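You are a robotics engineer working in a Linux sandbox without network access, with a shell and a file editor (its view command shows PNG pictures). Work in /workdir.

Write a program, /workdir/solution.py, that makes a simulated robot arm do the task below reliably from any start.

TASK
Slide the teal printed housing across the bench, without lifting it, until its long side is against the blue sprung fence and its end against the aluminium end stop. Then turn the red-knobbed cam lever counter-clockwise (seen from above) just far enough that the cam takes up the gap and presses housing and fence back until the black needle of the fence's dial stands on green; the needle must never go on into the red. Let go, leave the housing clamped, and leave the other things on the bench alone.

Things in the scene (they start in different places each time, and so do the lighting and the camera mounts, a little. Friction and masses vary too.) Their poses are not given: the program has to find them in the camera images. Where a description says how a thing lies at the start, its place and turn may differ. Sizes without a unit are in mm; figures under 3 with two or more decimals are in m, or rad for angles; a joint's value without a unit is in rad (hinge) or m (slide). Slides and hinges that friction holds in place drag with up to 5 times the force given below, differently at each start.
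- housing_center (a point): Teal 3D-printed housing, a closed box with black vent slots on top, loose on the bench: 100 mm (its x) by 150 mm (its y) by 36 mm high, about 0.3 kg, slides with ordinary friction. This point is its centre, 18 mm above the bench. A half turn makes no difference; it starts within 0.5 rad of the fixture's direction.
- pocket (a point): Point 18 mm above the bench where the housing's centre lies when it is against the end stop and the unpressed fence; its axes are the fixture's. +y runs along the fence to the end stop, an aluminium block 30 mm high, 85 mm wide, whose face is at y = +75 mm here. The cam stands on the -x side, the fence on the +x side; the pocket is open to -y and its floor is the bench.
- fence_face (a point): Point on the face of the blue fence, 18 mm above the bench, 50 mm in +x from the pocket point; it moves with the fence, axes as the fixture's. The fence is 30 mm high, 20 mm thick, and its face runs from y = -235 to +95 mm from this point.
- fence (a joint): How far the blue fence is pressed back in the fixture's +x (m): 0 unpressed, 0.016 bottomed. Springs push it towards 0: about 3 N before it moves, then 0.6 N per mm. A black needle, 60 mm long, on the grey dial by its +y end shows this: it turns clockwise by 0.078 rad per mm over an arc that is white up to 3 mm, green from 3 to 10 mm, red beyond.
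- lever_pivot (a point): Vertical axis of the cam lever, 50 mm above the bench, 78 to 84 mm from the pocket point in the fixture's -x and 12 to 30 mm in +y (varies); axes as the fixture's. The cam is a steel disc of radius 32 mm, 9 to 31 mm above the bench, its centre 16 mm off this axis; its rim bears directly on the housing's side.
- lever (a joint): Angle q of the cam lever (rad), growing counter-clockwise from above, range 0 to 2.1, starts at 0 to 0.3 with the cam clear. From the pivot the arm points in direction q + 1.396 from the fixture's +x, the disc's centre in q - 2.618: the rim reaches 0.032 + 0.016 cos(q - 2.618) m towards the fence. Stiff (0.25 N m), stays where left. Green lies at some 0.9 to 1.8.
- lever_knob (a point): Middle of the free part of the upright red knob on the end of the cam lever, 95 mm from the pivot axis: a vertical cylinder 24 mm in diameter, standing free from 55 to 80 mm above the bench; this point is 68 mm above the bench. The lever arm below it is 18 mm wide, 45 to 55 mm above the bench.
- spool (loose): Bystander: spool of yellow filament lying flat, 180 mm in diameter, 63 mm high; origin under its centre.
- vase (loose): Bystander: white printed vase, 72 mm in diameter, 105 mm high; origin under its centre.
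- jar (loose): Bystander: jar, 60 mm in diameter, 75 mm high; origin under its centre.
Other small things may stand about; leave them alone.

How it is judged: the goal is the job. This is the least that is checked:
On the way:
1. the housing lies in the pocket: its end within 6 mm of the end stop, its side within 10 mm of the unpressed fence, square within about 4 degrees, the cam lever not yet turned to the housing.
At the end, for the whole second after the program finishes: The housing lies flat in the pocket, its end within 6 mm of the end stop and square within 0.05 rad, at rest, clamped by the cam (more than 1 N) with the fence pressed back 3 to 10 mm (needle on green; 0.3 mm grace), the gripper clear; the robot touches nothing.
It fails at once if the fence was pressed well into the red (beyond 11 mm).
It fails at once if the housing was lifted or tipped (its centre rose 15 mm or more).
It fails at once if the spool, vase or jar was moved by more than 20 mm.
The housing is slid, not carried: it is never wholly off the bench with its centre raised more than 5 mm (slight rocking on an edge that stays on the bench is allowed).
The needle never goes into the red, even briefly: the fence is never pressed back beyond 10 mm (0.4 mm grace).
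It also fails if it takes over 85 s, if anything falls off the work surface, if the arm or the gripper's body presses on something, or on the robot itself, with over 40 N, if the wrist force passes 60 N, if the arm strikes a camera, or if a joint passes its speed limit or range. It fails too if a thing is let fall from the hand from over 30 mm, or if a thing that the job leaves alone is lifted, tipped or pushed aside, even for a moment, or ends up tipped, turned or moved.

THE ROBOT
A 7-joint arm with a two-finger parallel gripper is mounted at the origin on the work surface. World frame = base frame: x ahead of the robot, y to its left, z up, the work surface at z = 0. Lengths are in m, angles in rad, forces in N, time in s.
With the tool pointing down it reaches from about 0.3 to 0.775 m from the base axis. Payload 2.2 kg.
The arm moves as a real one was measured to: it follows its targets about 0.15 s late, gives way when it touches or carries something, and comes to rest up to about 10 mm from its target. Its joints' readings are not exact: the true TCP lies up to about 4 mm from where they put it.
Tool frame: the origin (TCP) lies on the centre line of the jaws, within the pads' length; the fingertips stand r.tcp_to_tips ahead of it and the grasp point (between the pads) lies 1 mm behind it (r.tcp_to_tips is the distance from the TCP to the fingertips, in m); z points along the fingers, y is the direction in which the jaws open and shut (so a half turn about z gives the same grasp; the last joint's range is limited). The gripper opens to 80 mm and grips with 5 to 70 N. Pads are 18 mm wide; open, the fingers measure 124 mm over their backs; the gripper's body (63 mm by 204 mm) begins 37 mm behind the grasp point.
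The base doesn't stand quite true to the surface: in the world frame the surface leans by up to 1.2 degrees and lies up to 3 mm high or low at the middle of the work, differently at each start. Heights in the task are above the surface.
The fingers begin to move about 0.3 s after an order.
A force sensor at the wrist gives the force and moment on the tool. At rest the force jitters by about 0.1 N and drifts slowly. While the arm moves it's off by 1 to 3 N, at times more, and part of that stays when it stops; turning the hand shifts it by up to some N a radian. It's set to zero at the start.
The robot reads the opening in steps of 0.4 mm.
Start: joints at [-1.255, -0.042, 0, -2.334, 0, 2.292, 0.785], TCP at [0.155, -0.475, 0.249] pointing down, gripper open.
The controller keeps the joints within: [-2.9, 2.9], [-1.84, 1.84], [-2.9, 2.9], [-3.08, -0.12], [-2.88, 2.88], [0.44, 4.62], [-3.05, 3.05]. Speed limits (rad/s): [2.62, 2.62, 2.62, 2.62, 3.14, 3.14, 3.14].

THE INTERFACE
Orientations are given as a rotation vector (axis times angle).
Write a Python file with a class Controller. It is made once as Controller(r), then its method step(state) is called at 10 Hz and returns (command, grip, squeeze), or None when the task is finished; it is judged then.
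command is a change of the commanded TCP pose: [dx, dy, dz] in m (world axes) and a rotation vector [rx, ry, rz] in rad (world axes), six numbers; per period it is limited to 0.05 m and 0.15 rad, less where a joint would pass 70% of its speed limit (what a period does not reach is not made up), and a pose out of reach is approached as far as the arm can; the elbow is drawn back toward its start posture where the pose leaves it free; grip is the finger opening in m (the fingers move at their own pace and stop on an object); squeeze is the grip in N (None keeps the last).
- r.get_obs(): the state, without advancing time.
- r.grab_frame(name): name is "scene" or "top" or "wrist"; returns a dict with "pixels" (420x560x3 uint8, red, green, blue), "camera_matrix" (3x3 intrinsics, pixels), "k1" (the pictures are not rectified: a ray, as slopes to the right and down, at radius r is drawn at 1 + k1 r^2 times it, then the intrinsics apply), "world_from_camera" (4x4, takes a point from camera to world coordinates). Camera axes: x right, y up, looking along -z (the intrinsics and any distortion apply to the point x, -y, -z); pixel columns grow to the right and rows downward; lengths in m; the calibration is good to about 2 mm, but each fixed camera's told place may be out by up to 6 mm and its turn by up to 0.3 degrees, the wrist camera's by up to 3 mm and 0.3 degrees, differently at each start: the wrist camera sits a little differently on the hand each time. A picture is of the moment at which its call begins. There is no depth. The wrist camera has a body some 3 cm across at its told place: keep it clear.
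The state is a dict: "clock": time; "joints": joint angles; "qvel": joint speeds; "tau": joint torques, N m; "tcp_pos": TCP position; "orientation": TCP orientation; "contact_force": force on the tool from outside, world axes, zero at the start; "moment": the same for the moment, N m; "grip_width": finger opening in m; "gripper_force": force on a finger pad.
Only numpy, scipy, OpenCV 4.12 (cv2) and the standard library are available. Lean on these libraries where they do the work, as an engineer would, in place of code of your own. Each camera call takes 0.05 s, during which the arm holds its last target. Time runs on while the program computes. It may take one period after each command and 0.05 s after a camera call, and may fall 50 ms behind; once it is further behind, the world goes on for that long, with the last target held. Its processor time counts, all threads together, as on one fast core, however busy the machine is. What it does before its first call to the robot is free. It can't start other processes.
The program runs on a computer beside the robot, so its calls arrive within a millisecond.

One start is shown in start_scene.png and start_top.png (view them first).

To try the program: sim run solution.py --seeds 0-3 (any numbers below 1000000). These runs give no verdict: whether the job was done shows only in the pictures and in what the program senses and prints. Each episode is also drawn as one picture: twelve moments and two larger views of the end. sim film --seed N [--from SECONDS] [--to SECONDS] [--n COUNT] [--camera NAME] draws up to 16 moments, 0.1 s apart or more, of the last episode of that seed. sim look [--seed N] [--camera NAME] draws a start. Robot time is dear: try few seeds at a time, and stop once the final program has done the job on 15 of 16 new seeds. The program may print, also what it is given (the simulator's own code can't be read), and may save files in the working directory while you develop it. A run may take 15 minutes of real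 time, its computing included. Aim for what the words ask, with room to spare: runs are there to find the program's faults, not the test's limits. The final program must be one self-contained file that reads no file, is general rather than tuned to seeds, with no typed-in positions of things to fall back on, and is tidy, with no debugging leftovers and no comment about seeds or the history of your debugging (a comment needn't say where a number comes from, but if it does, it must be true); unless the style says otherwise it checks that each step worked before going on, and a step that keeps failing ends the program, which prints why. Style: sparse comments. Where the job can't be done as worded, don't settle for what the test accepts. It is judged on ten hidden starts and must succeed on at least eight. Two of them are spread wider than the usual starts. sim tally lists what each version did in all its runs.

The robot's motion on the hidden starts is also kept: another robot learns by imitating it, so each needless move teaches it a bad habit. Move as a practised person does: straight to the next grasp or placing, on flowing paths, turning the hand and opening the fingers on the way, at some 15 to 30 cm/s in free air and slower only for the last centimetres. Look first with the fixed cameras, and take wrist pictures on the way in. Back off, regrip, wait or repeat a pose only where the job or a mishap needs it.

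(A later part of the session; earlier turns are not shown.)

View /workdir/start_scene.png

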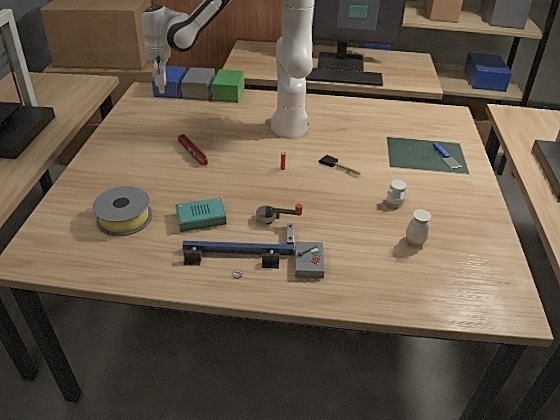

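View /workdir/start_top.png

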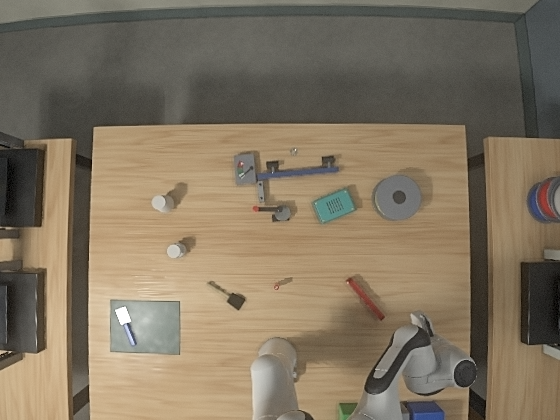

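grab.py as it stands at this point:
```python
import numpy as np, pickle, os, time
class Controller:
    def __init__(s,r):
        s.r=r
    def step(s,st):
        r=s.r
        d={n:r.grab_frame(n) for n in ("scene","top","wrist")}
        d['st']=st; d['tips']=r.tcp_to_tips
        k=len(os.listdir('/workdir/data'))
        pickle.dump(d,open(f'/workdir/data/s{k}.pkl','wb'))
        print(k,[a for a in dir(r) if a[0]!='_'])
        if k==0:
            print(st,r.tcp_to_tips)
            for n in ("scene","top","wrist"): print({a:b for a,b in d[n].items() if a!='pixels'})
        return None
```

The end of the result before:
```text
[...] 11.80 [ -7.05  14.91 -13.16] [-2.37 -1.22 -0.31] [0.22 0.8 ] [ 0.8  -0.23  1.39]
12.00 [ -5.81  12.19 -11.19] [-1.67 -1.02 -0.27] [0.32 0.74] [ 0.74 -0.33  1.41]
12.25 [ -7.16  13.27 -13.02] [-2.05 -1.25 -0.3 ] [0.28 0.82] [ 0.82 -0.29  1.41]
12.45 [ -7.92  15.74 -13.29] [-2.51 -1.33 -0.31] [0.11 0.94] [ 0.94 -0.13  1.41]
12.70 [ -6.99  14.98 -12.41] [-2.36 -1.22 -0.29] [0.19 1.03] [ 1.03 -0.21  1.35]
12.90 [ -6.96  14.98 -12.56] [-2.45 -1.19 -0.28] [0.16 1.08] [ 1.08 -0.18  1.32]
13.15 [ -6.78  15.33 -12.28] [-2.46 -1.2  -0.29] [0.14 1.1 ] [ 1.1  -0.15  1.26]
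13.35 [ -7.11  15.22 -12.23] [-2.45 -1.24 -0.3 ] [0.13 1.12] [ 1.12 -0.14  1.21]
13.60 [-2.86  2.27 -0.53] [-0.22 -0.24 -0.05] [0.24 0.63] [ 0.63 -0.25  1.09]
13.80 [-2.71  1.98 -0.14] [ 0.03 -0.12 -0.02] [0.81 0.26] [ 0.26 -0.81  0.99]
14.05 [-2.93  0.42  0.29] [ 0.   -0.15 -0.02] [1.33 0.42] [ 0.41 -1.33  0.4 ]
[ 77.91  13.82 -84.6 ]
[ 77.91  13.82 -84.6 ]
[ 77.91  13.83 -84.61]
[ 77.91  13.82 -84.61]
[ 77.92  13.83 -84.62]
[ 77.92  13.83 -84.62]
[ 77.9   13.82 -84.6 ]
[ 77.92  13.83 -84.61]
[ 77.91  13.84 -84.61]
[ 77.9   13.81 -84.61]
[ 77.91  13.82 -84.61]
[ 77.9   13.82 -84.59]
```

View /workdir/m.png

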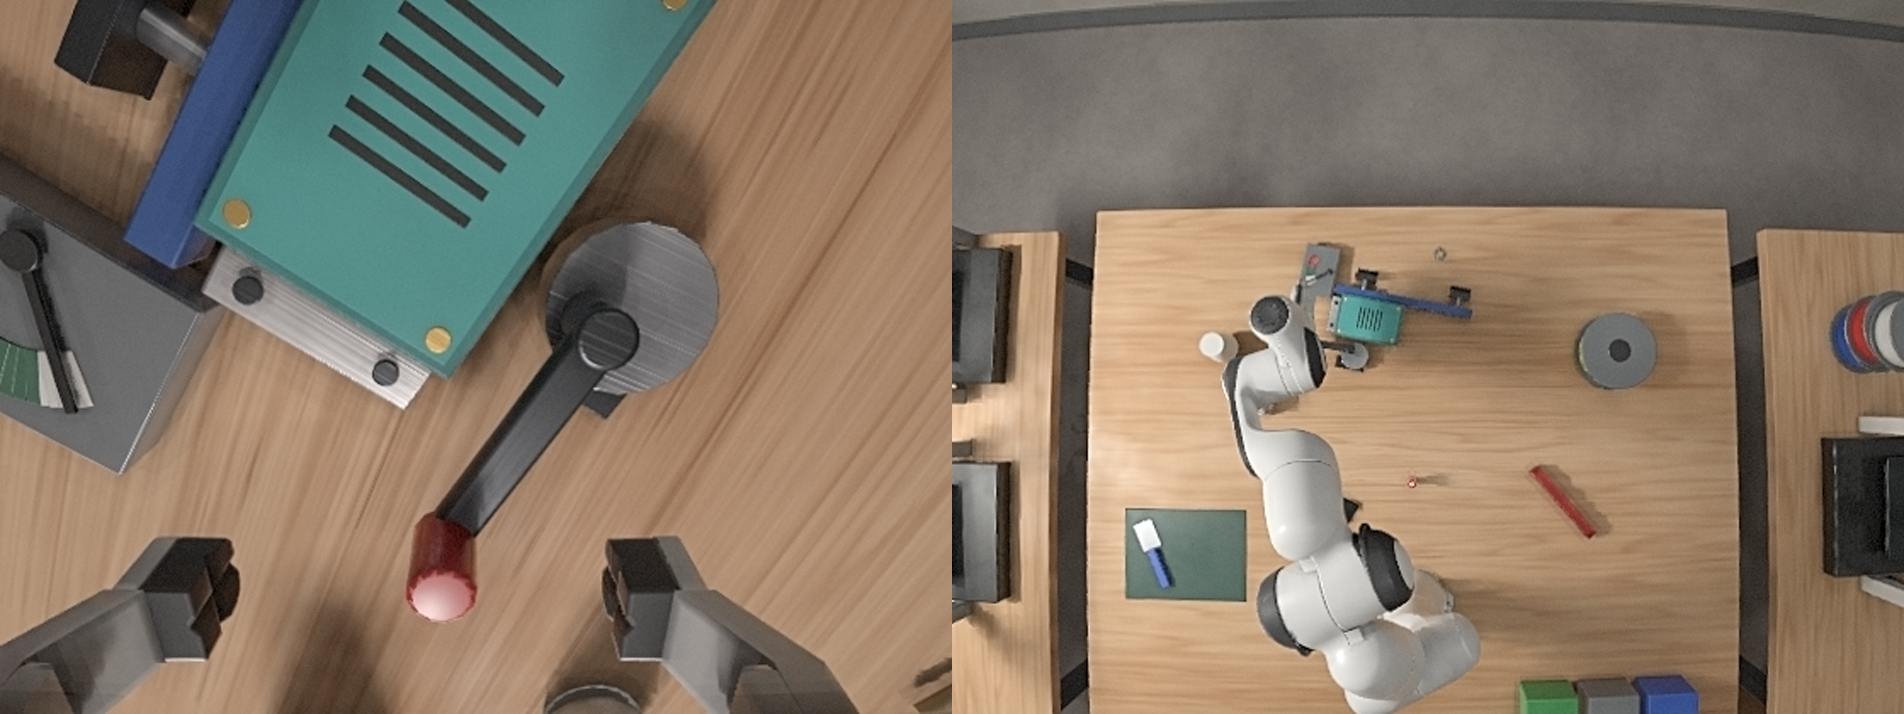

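```bash
cd /workdir; for s in $(seq 10 33); do sim look --seed $s --camera top; done | awk '{print $2}' > looks.txt
cat > see.py <<'E'
import cv2
import numpy as np
from scipy.spatial.transform import Rotation


def rot2(a):
    return np.array([[np.cos(a), -np.sin(a)], [np.sin(a), np.cos(a)]])


def wrap(a, period=2 * np.pi):
    return (a + period / 2) % period - period / 2


def to_world(pose, pts):
    """Poses are (x, y, bench height, yaw)."""
    pts = np.asarray(pts, float)
    return np.concatenate([pts[..., :2] @ rot2(pose[3]).T, pts[..., 2:]], -1) + pose[:3]


def to_local(pose, pts):
    d = np.asarray(pts, float) - pose[:3]
    return np.concatenate([d[..., :2] @ rot2(pose[3]), d[..., 2:]], -1)


def project(frame, pts):
    T, K = frame["world_from_camera"], frame["camera_matrix"]
    c = (pts - T[:3, 3]) @ T[:3, :3]
    ray = c[..., :2] * [1, -1] / np.maximum(-c[..., 2:], 1e-3)
    r2 = np.minimum((ray ** 2).sum(-1, keepdims=True), 2.0)
    return ray * (1 + frame["k1"] * r2) * K[[0, 1], [0, 1]] + K[:2, 2]


def sample(frame, uv):
    uv = uv.astype(np.float32)
    return cv2.remap(frame["pixels"], uv[..., 0], uv[..., 1], cv2.INTER_LINEAR).astype(np.float32)


def grid(xs, ys, z):
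    return np.stack(np.broadcast_arrays(xs[:, None], ys[None, :], z), -1)


# Colour scores: positive on the thing, negative off it.
def teal(rgb):
    r, g, b = np.moveaxis(rgb, -1, 0)
    return np.minimum(g - r, 2 * g - r - b) / (r + g + b + 30) - 0.04


def blue(rgb):
    r, g, b = np.moveaxis(rgb, -1, 0)
    return np.minimum(b - g, b - r) / (r + g + b + 30) - 0.04


def red(rgb):
    r, g, b = np.moveaxis(rgb, -1, 0)
    return np.minimum(r + b - 2 * g, 2 * (r - g)) / (r + g + b + 30) - 0.11


def rectangle(x0, x1, y0, y1):
    return np.array([[x0, y0], [x1, y0], [x1, y1], [x0, y1]])


class Prism:
    """An upright convex prism of one colour, tracked by its outline."""

    def __init__(self, footprint, z0, z1, colour, spacing, foot_visible=True):
        self.footprint, self.z0, self.z1 = footprint, z0, z1
        self.colour, self.spacing, self.foot_visible = colour, spacing, foot_visible
        self.pose, self.cov = np.zeros(4), np.zeros((4, 4))

    def loosen(self, xy, z, yaw):
        self.cov = self.cov + np.diag(np.square([xy, xy, z, yaw]))

    def outline(self, eye):
        """Points on the outline seen from eye, and its counter-clockwise direction there."""
        a = self.footprint
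        b = np.roll(a, -1, 0)
        d, e = b - a, to_local(self.pose, eye)[:2] - a
        facing = d[:, 1] * e[:, 0] - d[:, 0] * e[:, 1] > 0
        z = np.where(facing, self.z0, self.z1)
        edges = [(np.r_[a[i], z[i]], np.r_[b[i], z[i]]) for i in range(len(a))
                 if self.foot_visible or not facing[i]]
        edges += [(np.r_[a[i], z[i - 1]], np.r_[a[i], z[i]]) for i in range(len(a)) if z[i] != z[i - 1]]
        pts, along = [], []
        for p, q in edges:
            length = np.linalg.norm(q - p)
            n = max(1, int(length / self.spacing))
            pts.append(p + (q - p) * ((np.arange(n) + 0.5) / n)[:, None])
            along.append(np.tile((q - p) / length, (n, 1)))
        return np.vstack(pts), np.vstack(along)

    def find_edges(self, frame, reach, hidden):
        """Outline points, their image normals and the pixels where the colour ends along those."""
        eye = frame["world_from_camera"][:3, 3]
        pts, along = self.outline(eye)
        world = to_world(self.pose, pts)
        uv = project(frame, world)
        t = project(frame, to_world(self.pose, pts + 1e-3 * along)) - uv
        normal = np.c_[-t[:, 1], t[:, 0]] / (np.linalg.norm(t, axis=1)[:, None] + 1e-9)
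        size = np.array(frame["pixels"].shape[1::-1])
        keep = ((uv > 4) & (uv < size - 5)).all(1)
        if hidden:
            keep &= ~hidden(eye, world)
        pts, uv, normal = pts[keep], uv[keep], normal[keep]
        if len(pts) == 0:
            return pts, normal, uv
        offsets = np.arange(-reach - 1, reach + 1.1, 0.5)
        lines = uv[:, None] + offsets[:, None] * normal[:, None]
        score = np.clip(self.colour(sample(frame, lines)), -0.04, 0.04)
        inside = ((lines > 0) & (lines < size - 1)).all(-1)
        k = np.cumsum(score * inside, 1).argmax(1)
        rows = np.arange(len(k))
        j = np.clip(k, 1, len(offsets) - 4)
        found = (j == k) & inside[rows, j + 3] & (score[rows, j - 1] > 0) & (score[rows, j + 2] < 0)
        part = score[rows, j] / np.maximum(score[rows, j] - score[rows, j + 1], 1e-6)
        edge = lines[rows, j] + 0.5 * np.clip(part, 0, 1)[:, None] * normal
        return pts[found], normal[found], edge[found]

    def update(self, frame, reach, hidden=None, least=12):
        """Iterated Kalman update on the outline, searched within reach pixels. True if it fitted."""
        prior, info = self.pose.copy(), np.linalg.inv(self.cov)
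        for window in (reach, max(reach / 2, 4), max(reach / 5, 3)):
            pts, normal, edge = self.find_edges(frame, window, hidden)
            if len(pts) < least:
                self.pose = prior
                return False

            def miss(pose):
                return ((edge - project(frame, to_world(pose, pts))) * normal).sum(1)

            for scale in (window, window / 2, window / 4):
                res = miss(self.pose)
                jac = np.stack([(res - miss(self.pose + 1e-5 * e)) / 1e-5 for e in np.eye(4)], 1)
                weighted = jac.T / (1 + (res / max(scale, 1.0)) ** 2) ** 2 / EDGE_NOISE ** 2
                total = info + weighted @ jac
                self.pose = self.pose + np.linalg.solve(total, weighted @ res + info @ (prior - self.pose))
        good = np.abs(miss(self.pose)) < 2.0
        self.dbg = (pts, edge, miss(self.pose))
        if good.sum() < max(least, 0.5 * len(good)):
            self.pose = prior
            return False
        self.cov = np.linalg.inv(total)
        return True


EDGE_NOISE = 2.5


def find_bar(frame, colour, z, width, length):
    """Centre and yaw of the patch of this colour and size on the bench; its length lies along y."""
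    step = 0.003
    pts = grid(np.arange(0.2, 0.95, step), np.arange(-0.65, 0.65, step), z)
    mask = (colour(sample(frame, project(frame, pts))) > 0).astype(np.uint8)
    mask = cv2.morphologyEx(mask, cv2.MORPH_CLOSE, np.ones((5, 5), np.uint8))
    best, pose = 0.06, None
    for contour in cv2.findContours(mask, cv2.RETR_EXTERNAL, cv2.CHAIN_APPROX_SIMPLE)[0]:
        (col, row), (a, b), angle = cv2.minAreaRect(contour)
        error = abs(min(a, b) * step - width) + abs(max(a, b) * step - length)
        if error < best:
            yaw = -np.radians(angle) + (0 if a > b else np.pi / 2)
            best, pose = error, np.r_[pts[0, 0, :2] + step * np.array([row, col]), 0, wrap(yaw, np.pi)]
    return pose
E
cat > t1.py <<'E'
from see import *
import pickle
np.set_printoptions(precision=1,suppress=True,linewidth=200)
def mk(f):
    H=Prism(rectangle(-.05,.05,-.075,.075),0,.036,teal,.006);F=Prism(rectangle(.05,.07,-.235,.095),0,.03,blue,.006)
    H.pose=find_bar(f,teal,.03,.1,.15);p=find_bar(f,blue,.025,.02,.33);F.pose=np.r_[to_world(p,[-.06,.07,0]),p[3]]
    for o in (H,F): o.loosen(.01,1e-4,.05); assert o.update(f,4)
    return H,F
if __name__=='__main__':
  D=[pickle.load(open(f'data/s{k}.pkl','rb'))['top'] for k in range(8)]
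  D+=[dict(D[4],pixels=cv2.imread(l.strip())[:,:,::-1].copy()) for l in open('looks.txt')]
  ims=[]
  for f in D:
    H,F=mk(f)
    print(F.pose[:2]*1e3,'%.2f'%F.pose[3],to_local(F.pose,H.pose[:3])[:2]*1e3,'%.2f'%(H.pose[3]-F.pose[3]),len(H.dbg[2]),len(F.dbg[2]),H.dbg[2].mean().round(2),F.dbg[2].mean().round(2))
    ims.append(sample(f,project(f,to_world(F.pose,grid(np.arange(.2,-.3,-.002),np.arange(.35,-.6,-.002),.035)))).astype(np.uint8))
  cv2.imwrite('m.png',np.vstack([np.hstack(ims[i:i+4]) for i in range(0,32,4)])[:,:,::-1])
E
python3 t1.py
```

View /workdir/m.png

```text
[669.7 107.4] -0.19 [ -73.1 -185.1] -0.51 92 124 -0.49 -0.33
[606.4  24.6] 0.18 [ -72.2 -244.9] 0.03 85 119 -0.62 -0.65
[522.3  -8.4] -0.15 [ -89.4 -205.3] -0.36 85 123 -0.56 -0.72
[655.7  23.3] 0.05 [ -66.2 -245.9] 0.00 88 123 -0.68 -0.78
[571.6  93.6] -0.16 [ -55.2 -213.1] -0.03 88 123 -0.62 -0.68
[632.6 101. ] -0.09 [ -98.5 -181.5] -0.26 92 124 -0.53 -0.15
[631.7 120.2] -0.10 [ -59.3 -218.1] -0.23 90 124 -0.43 -0.62
[610.1  91.3] -0.03 [ -69.3 -248. ] 0.33 86 114 -0.96 -1.25
[585.5 -11.9] -0.15 [ -78.8 -175.5] -0.17 78 119 -0.86 -0.89
[518.8  76.6] -0.15 [ -50.8 -208.1] -0.01 88 122 -0.76 -0.68
[549.7 224.7] -0.12 [ -53.2 -192.9] 0.03 81 123 0.03 -0.32
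[662.6 188.5] -0.08 [ -54.1 -182.4] 0.33 88 121 -0.82 -1.2
[549. 200.] 0.14 [ -77.9 -214.7] -0.45 82 124 -0.17 -0.19
[546.1  51.5] -0.18 [ -77.6 -178.3] 0.34 85 115 -0.71 -1.24
[638.8 -21.6] -0.02 [-100.7 -195. ] 0.18 91 124 -0.32 -0.21
[670.9 -22.4] -0.04 [ -68.4 -248.1] 0.06 87 122 -0.72 -1.13
[660.5  81.2] -0.17 [ -78.3 -247.4] 0.22 89 124 -0.3 -0.53
[656.2 164.7] -0.16 [ -86.4 -186. ] -0.06 81 123 -0.63 -1.06
[532.9  24.8] 0.03 [ -64.8 -220.1] -0.23 86 123 -0.85 -0.56
[554.4 197.9] -0.14 [ -50.7 -207.4] 0.18 76 124 -0.51 -0.8
[642.7  81.7] 0.10 [-103.6 -218.9] -0.46 92 124 -0.2 -0.37
[588.9  30.7] -0.15 [ -63.2 -217.9] -0.17 91 123 -0.55 -0.56
[611.4 171.3] -0.00 [ -63.5 -193.7] -0.09 88 123 -0.77 -0.77
[614.1 -31.7] -0.01 [ -96.8 -228.7] 0.42 79 110 -1.1 -1.22
[577.8  58.6] 0.09 [ -74.3 -242.2] -0.17 84 121 -0.78 -1.02
[540.1  51.9] -0.07 [ -86.1 -183.9] -0.33 92 123 -0.36 -0.43
[531.1  85. ] -0.17 [ -73.1 -196. ] 0.31 92 124 -0.46 -0.57
[553.9  50.2] -0.05 [-104.2 -238.4] 0.11 91 124 -0.26 -0.48
[564.8  16.4] 0.08 [ -82.4 -211.5] 0.14 92 122 -0.13 -0.57
[591.6 -39. ] -0.01 [ -49.1 -230.1] 0.48 87 122 -0.49 -0.9
[592.   80.6] -0.02 [ -59.7 -224. ] 0.03 88 124 -0.23 -0.44
[600.5 105.8] -0.10 [ -95.2 -220.8] -0.47 92 124 -0.14 -0.43
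```

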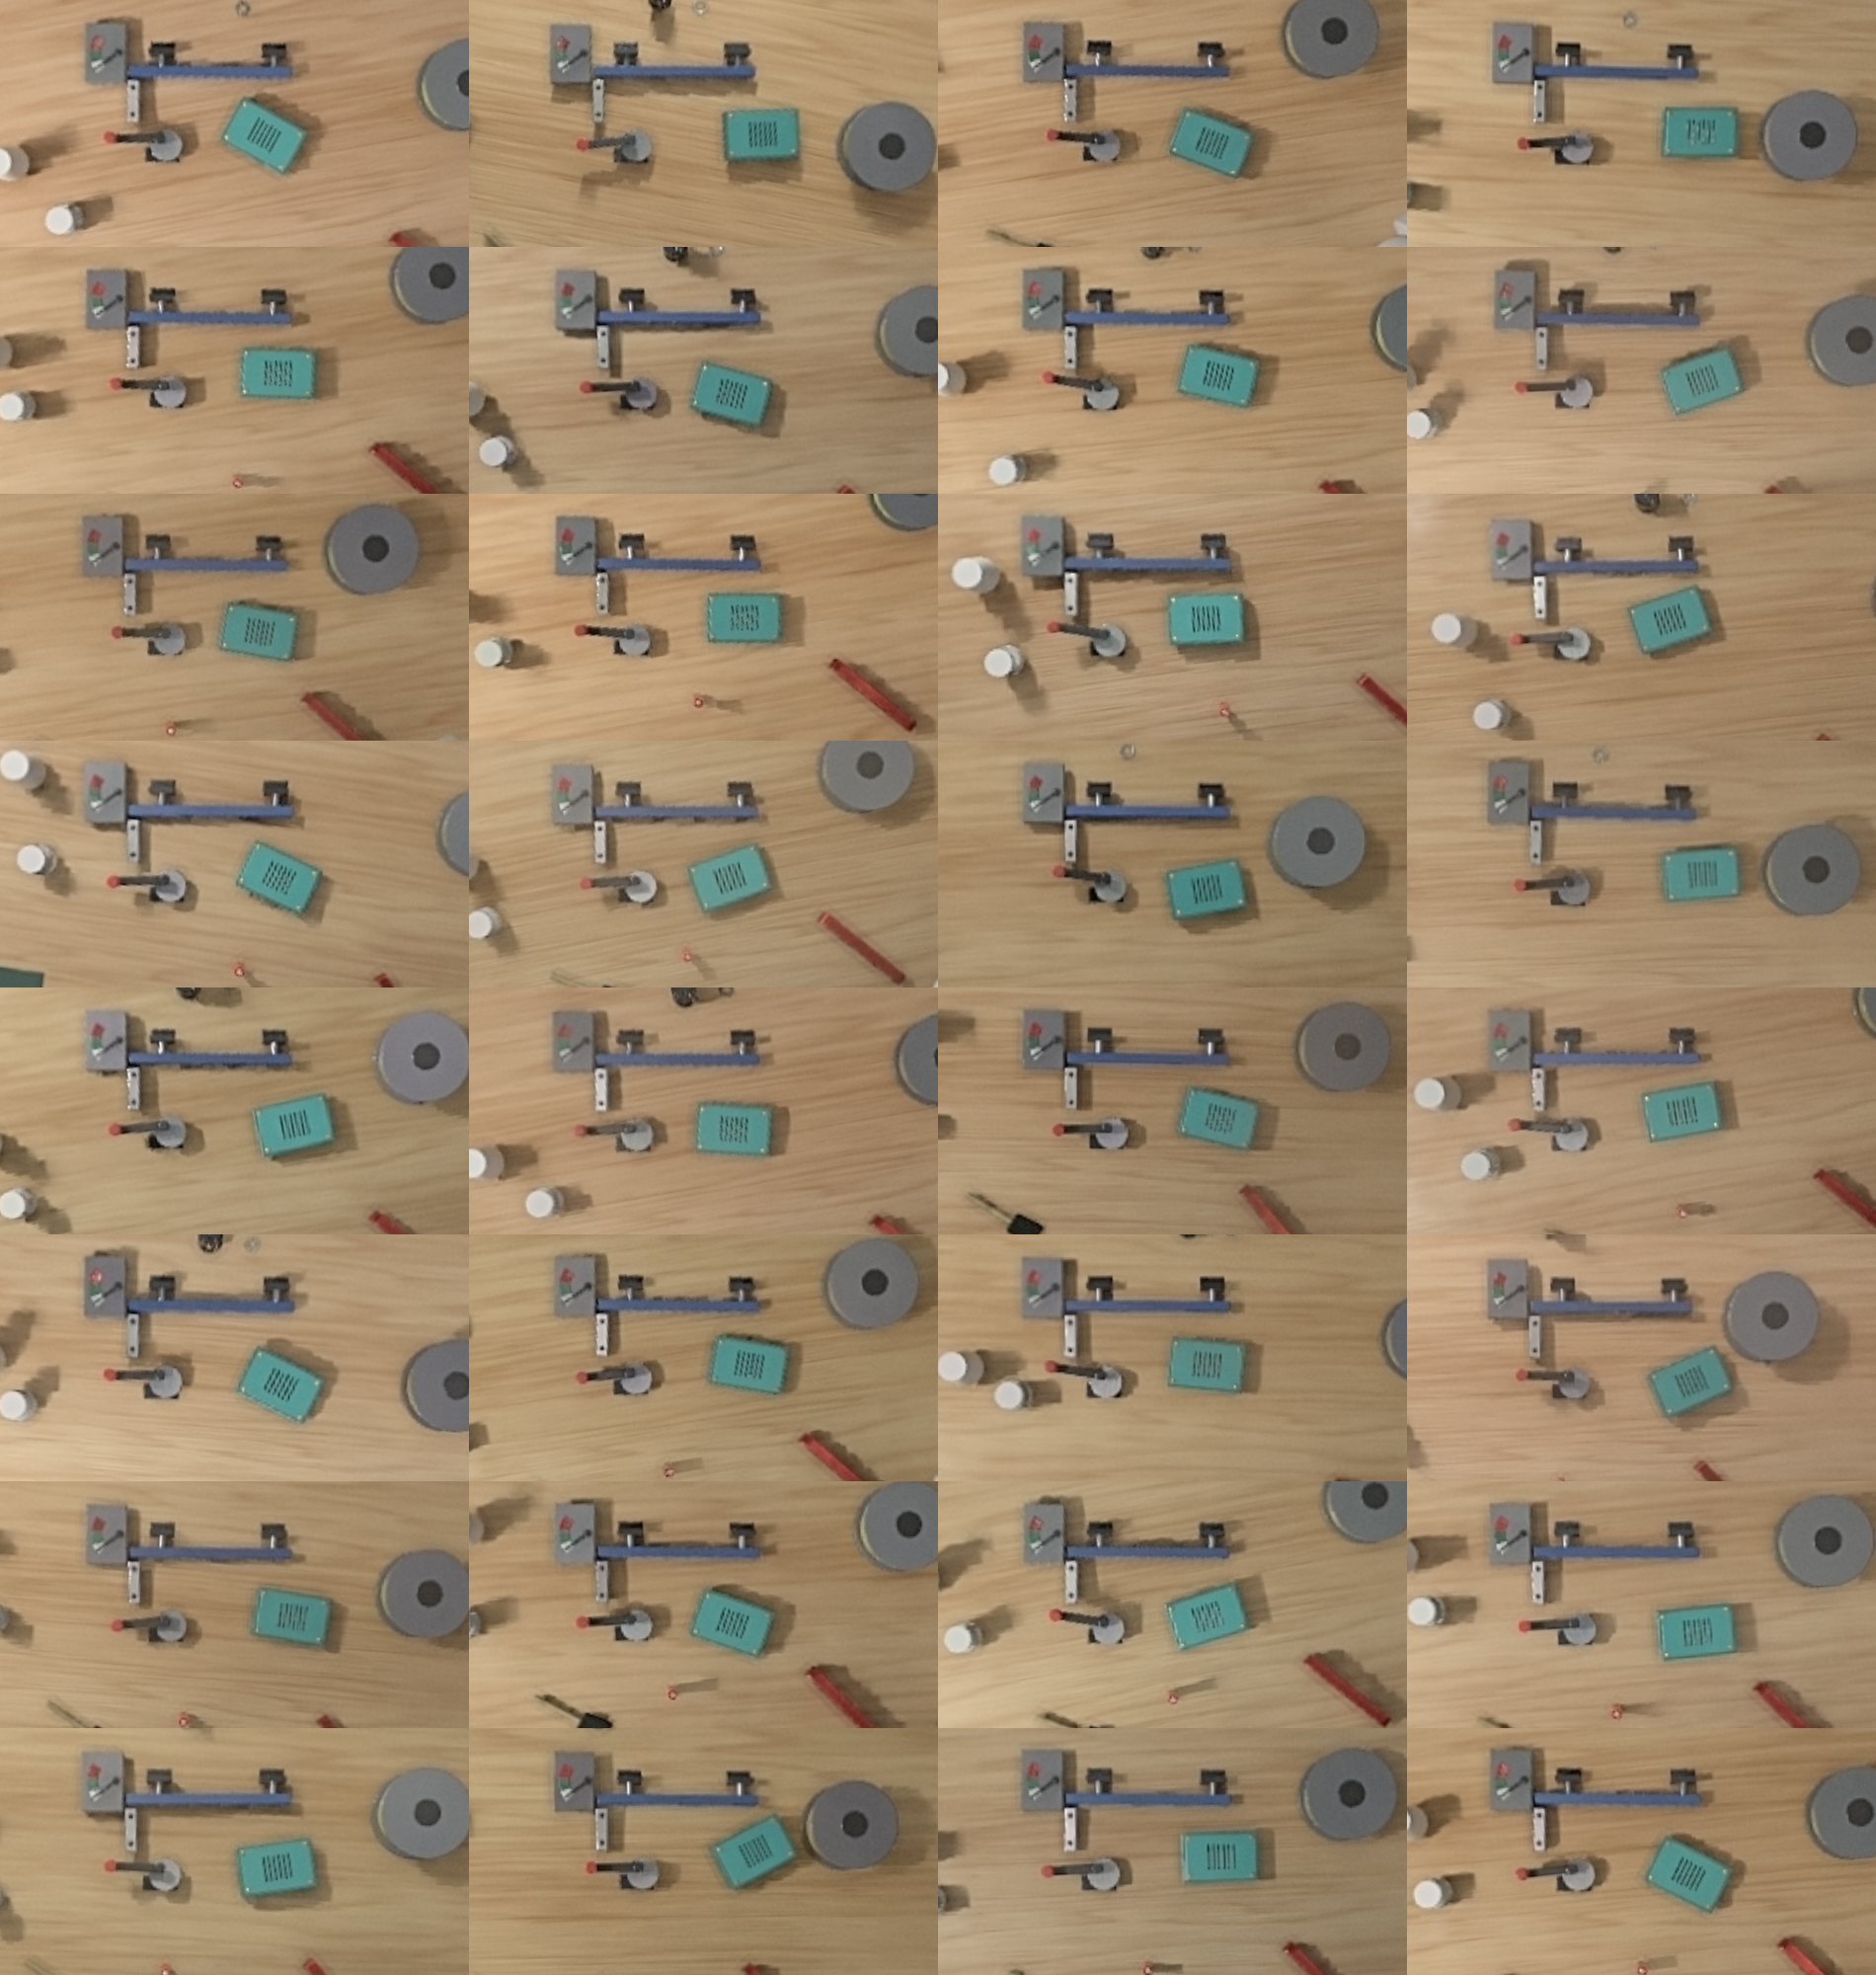

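```bash
cd /workdir; cat > t2.py <<'E'
from t1 import *
import time
log,fr=pickle.load(open('data/e8.pkl','rb'))
H,F=mk(fr[0][2]);print(H.pose*1e3,F.pose*1e3)
H.loosen(.012,.008,.02);F.loosen(.012,.008,.02)
ims=[]
def draw(f,os):
    im=f['pixels'][:,:,::-1].copy()
    for o in os:
        if not hasattr(o,'dbg'):continue
        for p,e,m in zip(*o.dbg): cv2.circle(im,tuple(np.round(e).astype(int)),2,(0,255,0) if abs(m)<2 else (0,0,255),-1)
        for u in project(f,to_world(o.pose,o.outline(f['world_from_camera'][:3,3])[0])): cv2.circle(im,tuple(np.round(u).astype(int)),1,(0,255,255),-1)
        del o.dbg
    return im
for n,st,f in fr[2:]:
    if n!='wrist' or 6<st['clock']<14.1: continue
    if 14.1<st['clock']<14.3:
        F.pose[2]=H.pose[2];H.pose=F.pose.copy();H.loosen(.01,.003,.03);F.loosen(.01,.003,.03)
    H.loosen(.001,.001,.002);F.loosen(.001,.001,.002)
    t=time.time();a=H.update(f,30);b=F.update(f,30);t=time.time()-t
    print('%.1f'%st['clock'],a,b,H.pose*1e3,F.pose*1e3,'%.3f'%t)
    if a or b: ims.append(draw(f,(H,F)))
    if 14.4<st['clock']<16: 
        globals().setdefault('D',[]).append((f,F.pose.copy()))
ims=ims[-12:]
cv2.imwrite('m.png',np.vstack([np.hstack(ims[i:i+3]) for i in range(0,12,3)]))
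out=[]
for z in (.03,.036,.042):
  out.append(np.hstack([sample(f,project(f,to_world(p,grid(np.arange(.19,.03,-.0004),np.arange(.2,.07,-.0004),z)))) for f,p in D]))
cv2.imwrite('m2.png',np.vstack(out)[:,:,::-1])
E
python3 t2.py
```

View /workdir/m.png

View /workdir/m2.png

```text
[ 563.3  -60.9   -0.  -697.1] [ 669.7  107.4   -0.  -187.6]
0.3 False False [ 563.3  -60.9   -0.  -697.1] [ 669.7  107.4   -0.  -187.6] 0.001
0.7 False False [ 563.3  -60.9   -0.  -697.1] [ 669.7  107.4   -0.  -187.6] 0.001
1.0 False False [ 563.3  -60.9   -0.  -697.1] [ 669.7  107.4   -0.  -187.6] 0.001
1.4 False False [ 563.3  -60.9   -0.  -697.1] [ 669.7  107.4   -0.  -187.6] 0.001
1.7 True False [ 561.5  -52.8   -0.9 -692.3] [ 669.7  107.4   -0.  -187.6] 0.004
2.0 True False [ 560.   -55.7    0.5 -689. ] [ 669.7  107.4   -0.  -187.6] 0.007
2.4 True True [ 559.8  -53.7   -3.2 -687. ] [ 668.6  107.8   -0.3 -198.6] 0.008
2.8 True False [ 557.1  -55.6   -4.  -686.1] [ 668.6  107.8   -0.3 -198.6] 0.009
3.2 True True [ 555.2  -56.6   -4.  -684.6] [ 674.8  109.6   -8.4 -201. ] 0.009
3.5 True True [ 554.   -57.2   -3.3 -684. ] [ 675.9  108.9   -6.  -203.2] 0.008
3.9 True False [ 550.3  -58.5   -3.1 -686.3] [ 675.9  108.9   -6.  -203.2] 0.005
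5.3 True False [ 545.6  -58.    -5.  -686.8] [ 675.9  108.9   -6.  -203.2] 0.005
5.8 True False [ 545.3  -57.9   -5.5 -690.1] [ 675.9  108.9   -6.  -203.2] 0.005
14.2 True True [ 683.4  102.4   -8.  -188. ] [ 658.3  120.   -10.4 -190.5] 0.008
14.5 True True [ 689.6   95.4    3.3 -180.6] [ 659.3  119.1  -10.1 -190. ] 0.009
14.8 True True [ 690.    95.1    4.3 -183.1] [ 659.9  118.4  -10.  -189. ] 0.009
15.2 True True [ 690.1   95.3    4.7 -184.1] [ 660.9  117.7   -9.1 -188.2] 0.009
15.6 True True [ 690.3   96.1    4.8 -184.7] [ 663.3  115.8   -6.1 -187.3] 0.008
15.9 True False [ 690.4   97.2    4.9 -184.2] [ 663.3  115.8   -6.1 -187.3] 0.007
16.2 True True [ 690.6   98.2    5.4 -184.2] [ 666.9  110.5   -1.1 -190.4] 0.007
16.6 True True [ 689.7   99.2    5.5 -183.5] [ 667.5  107.3    0.8 -191.2] 0.007
17.2 True True [ 689.7   99.7    5.5 -183.5] [ 667.8  105.5    2.2 -192.1] 0.007
[ WARN:0@0.797] global loadsave.cpp:1063 imwrite_ Unsupported depth image for selected encoder is fallbacked to CV_8U.
```

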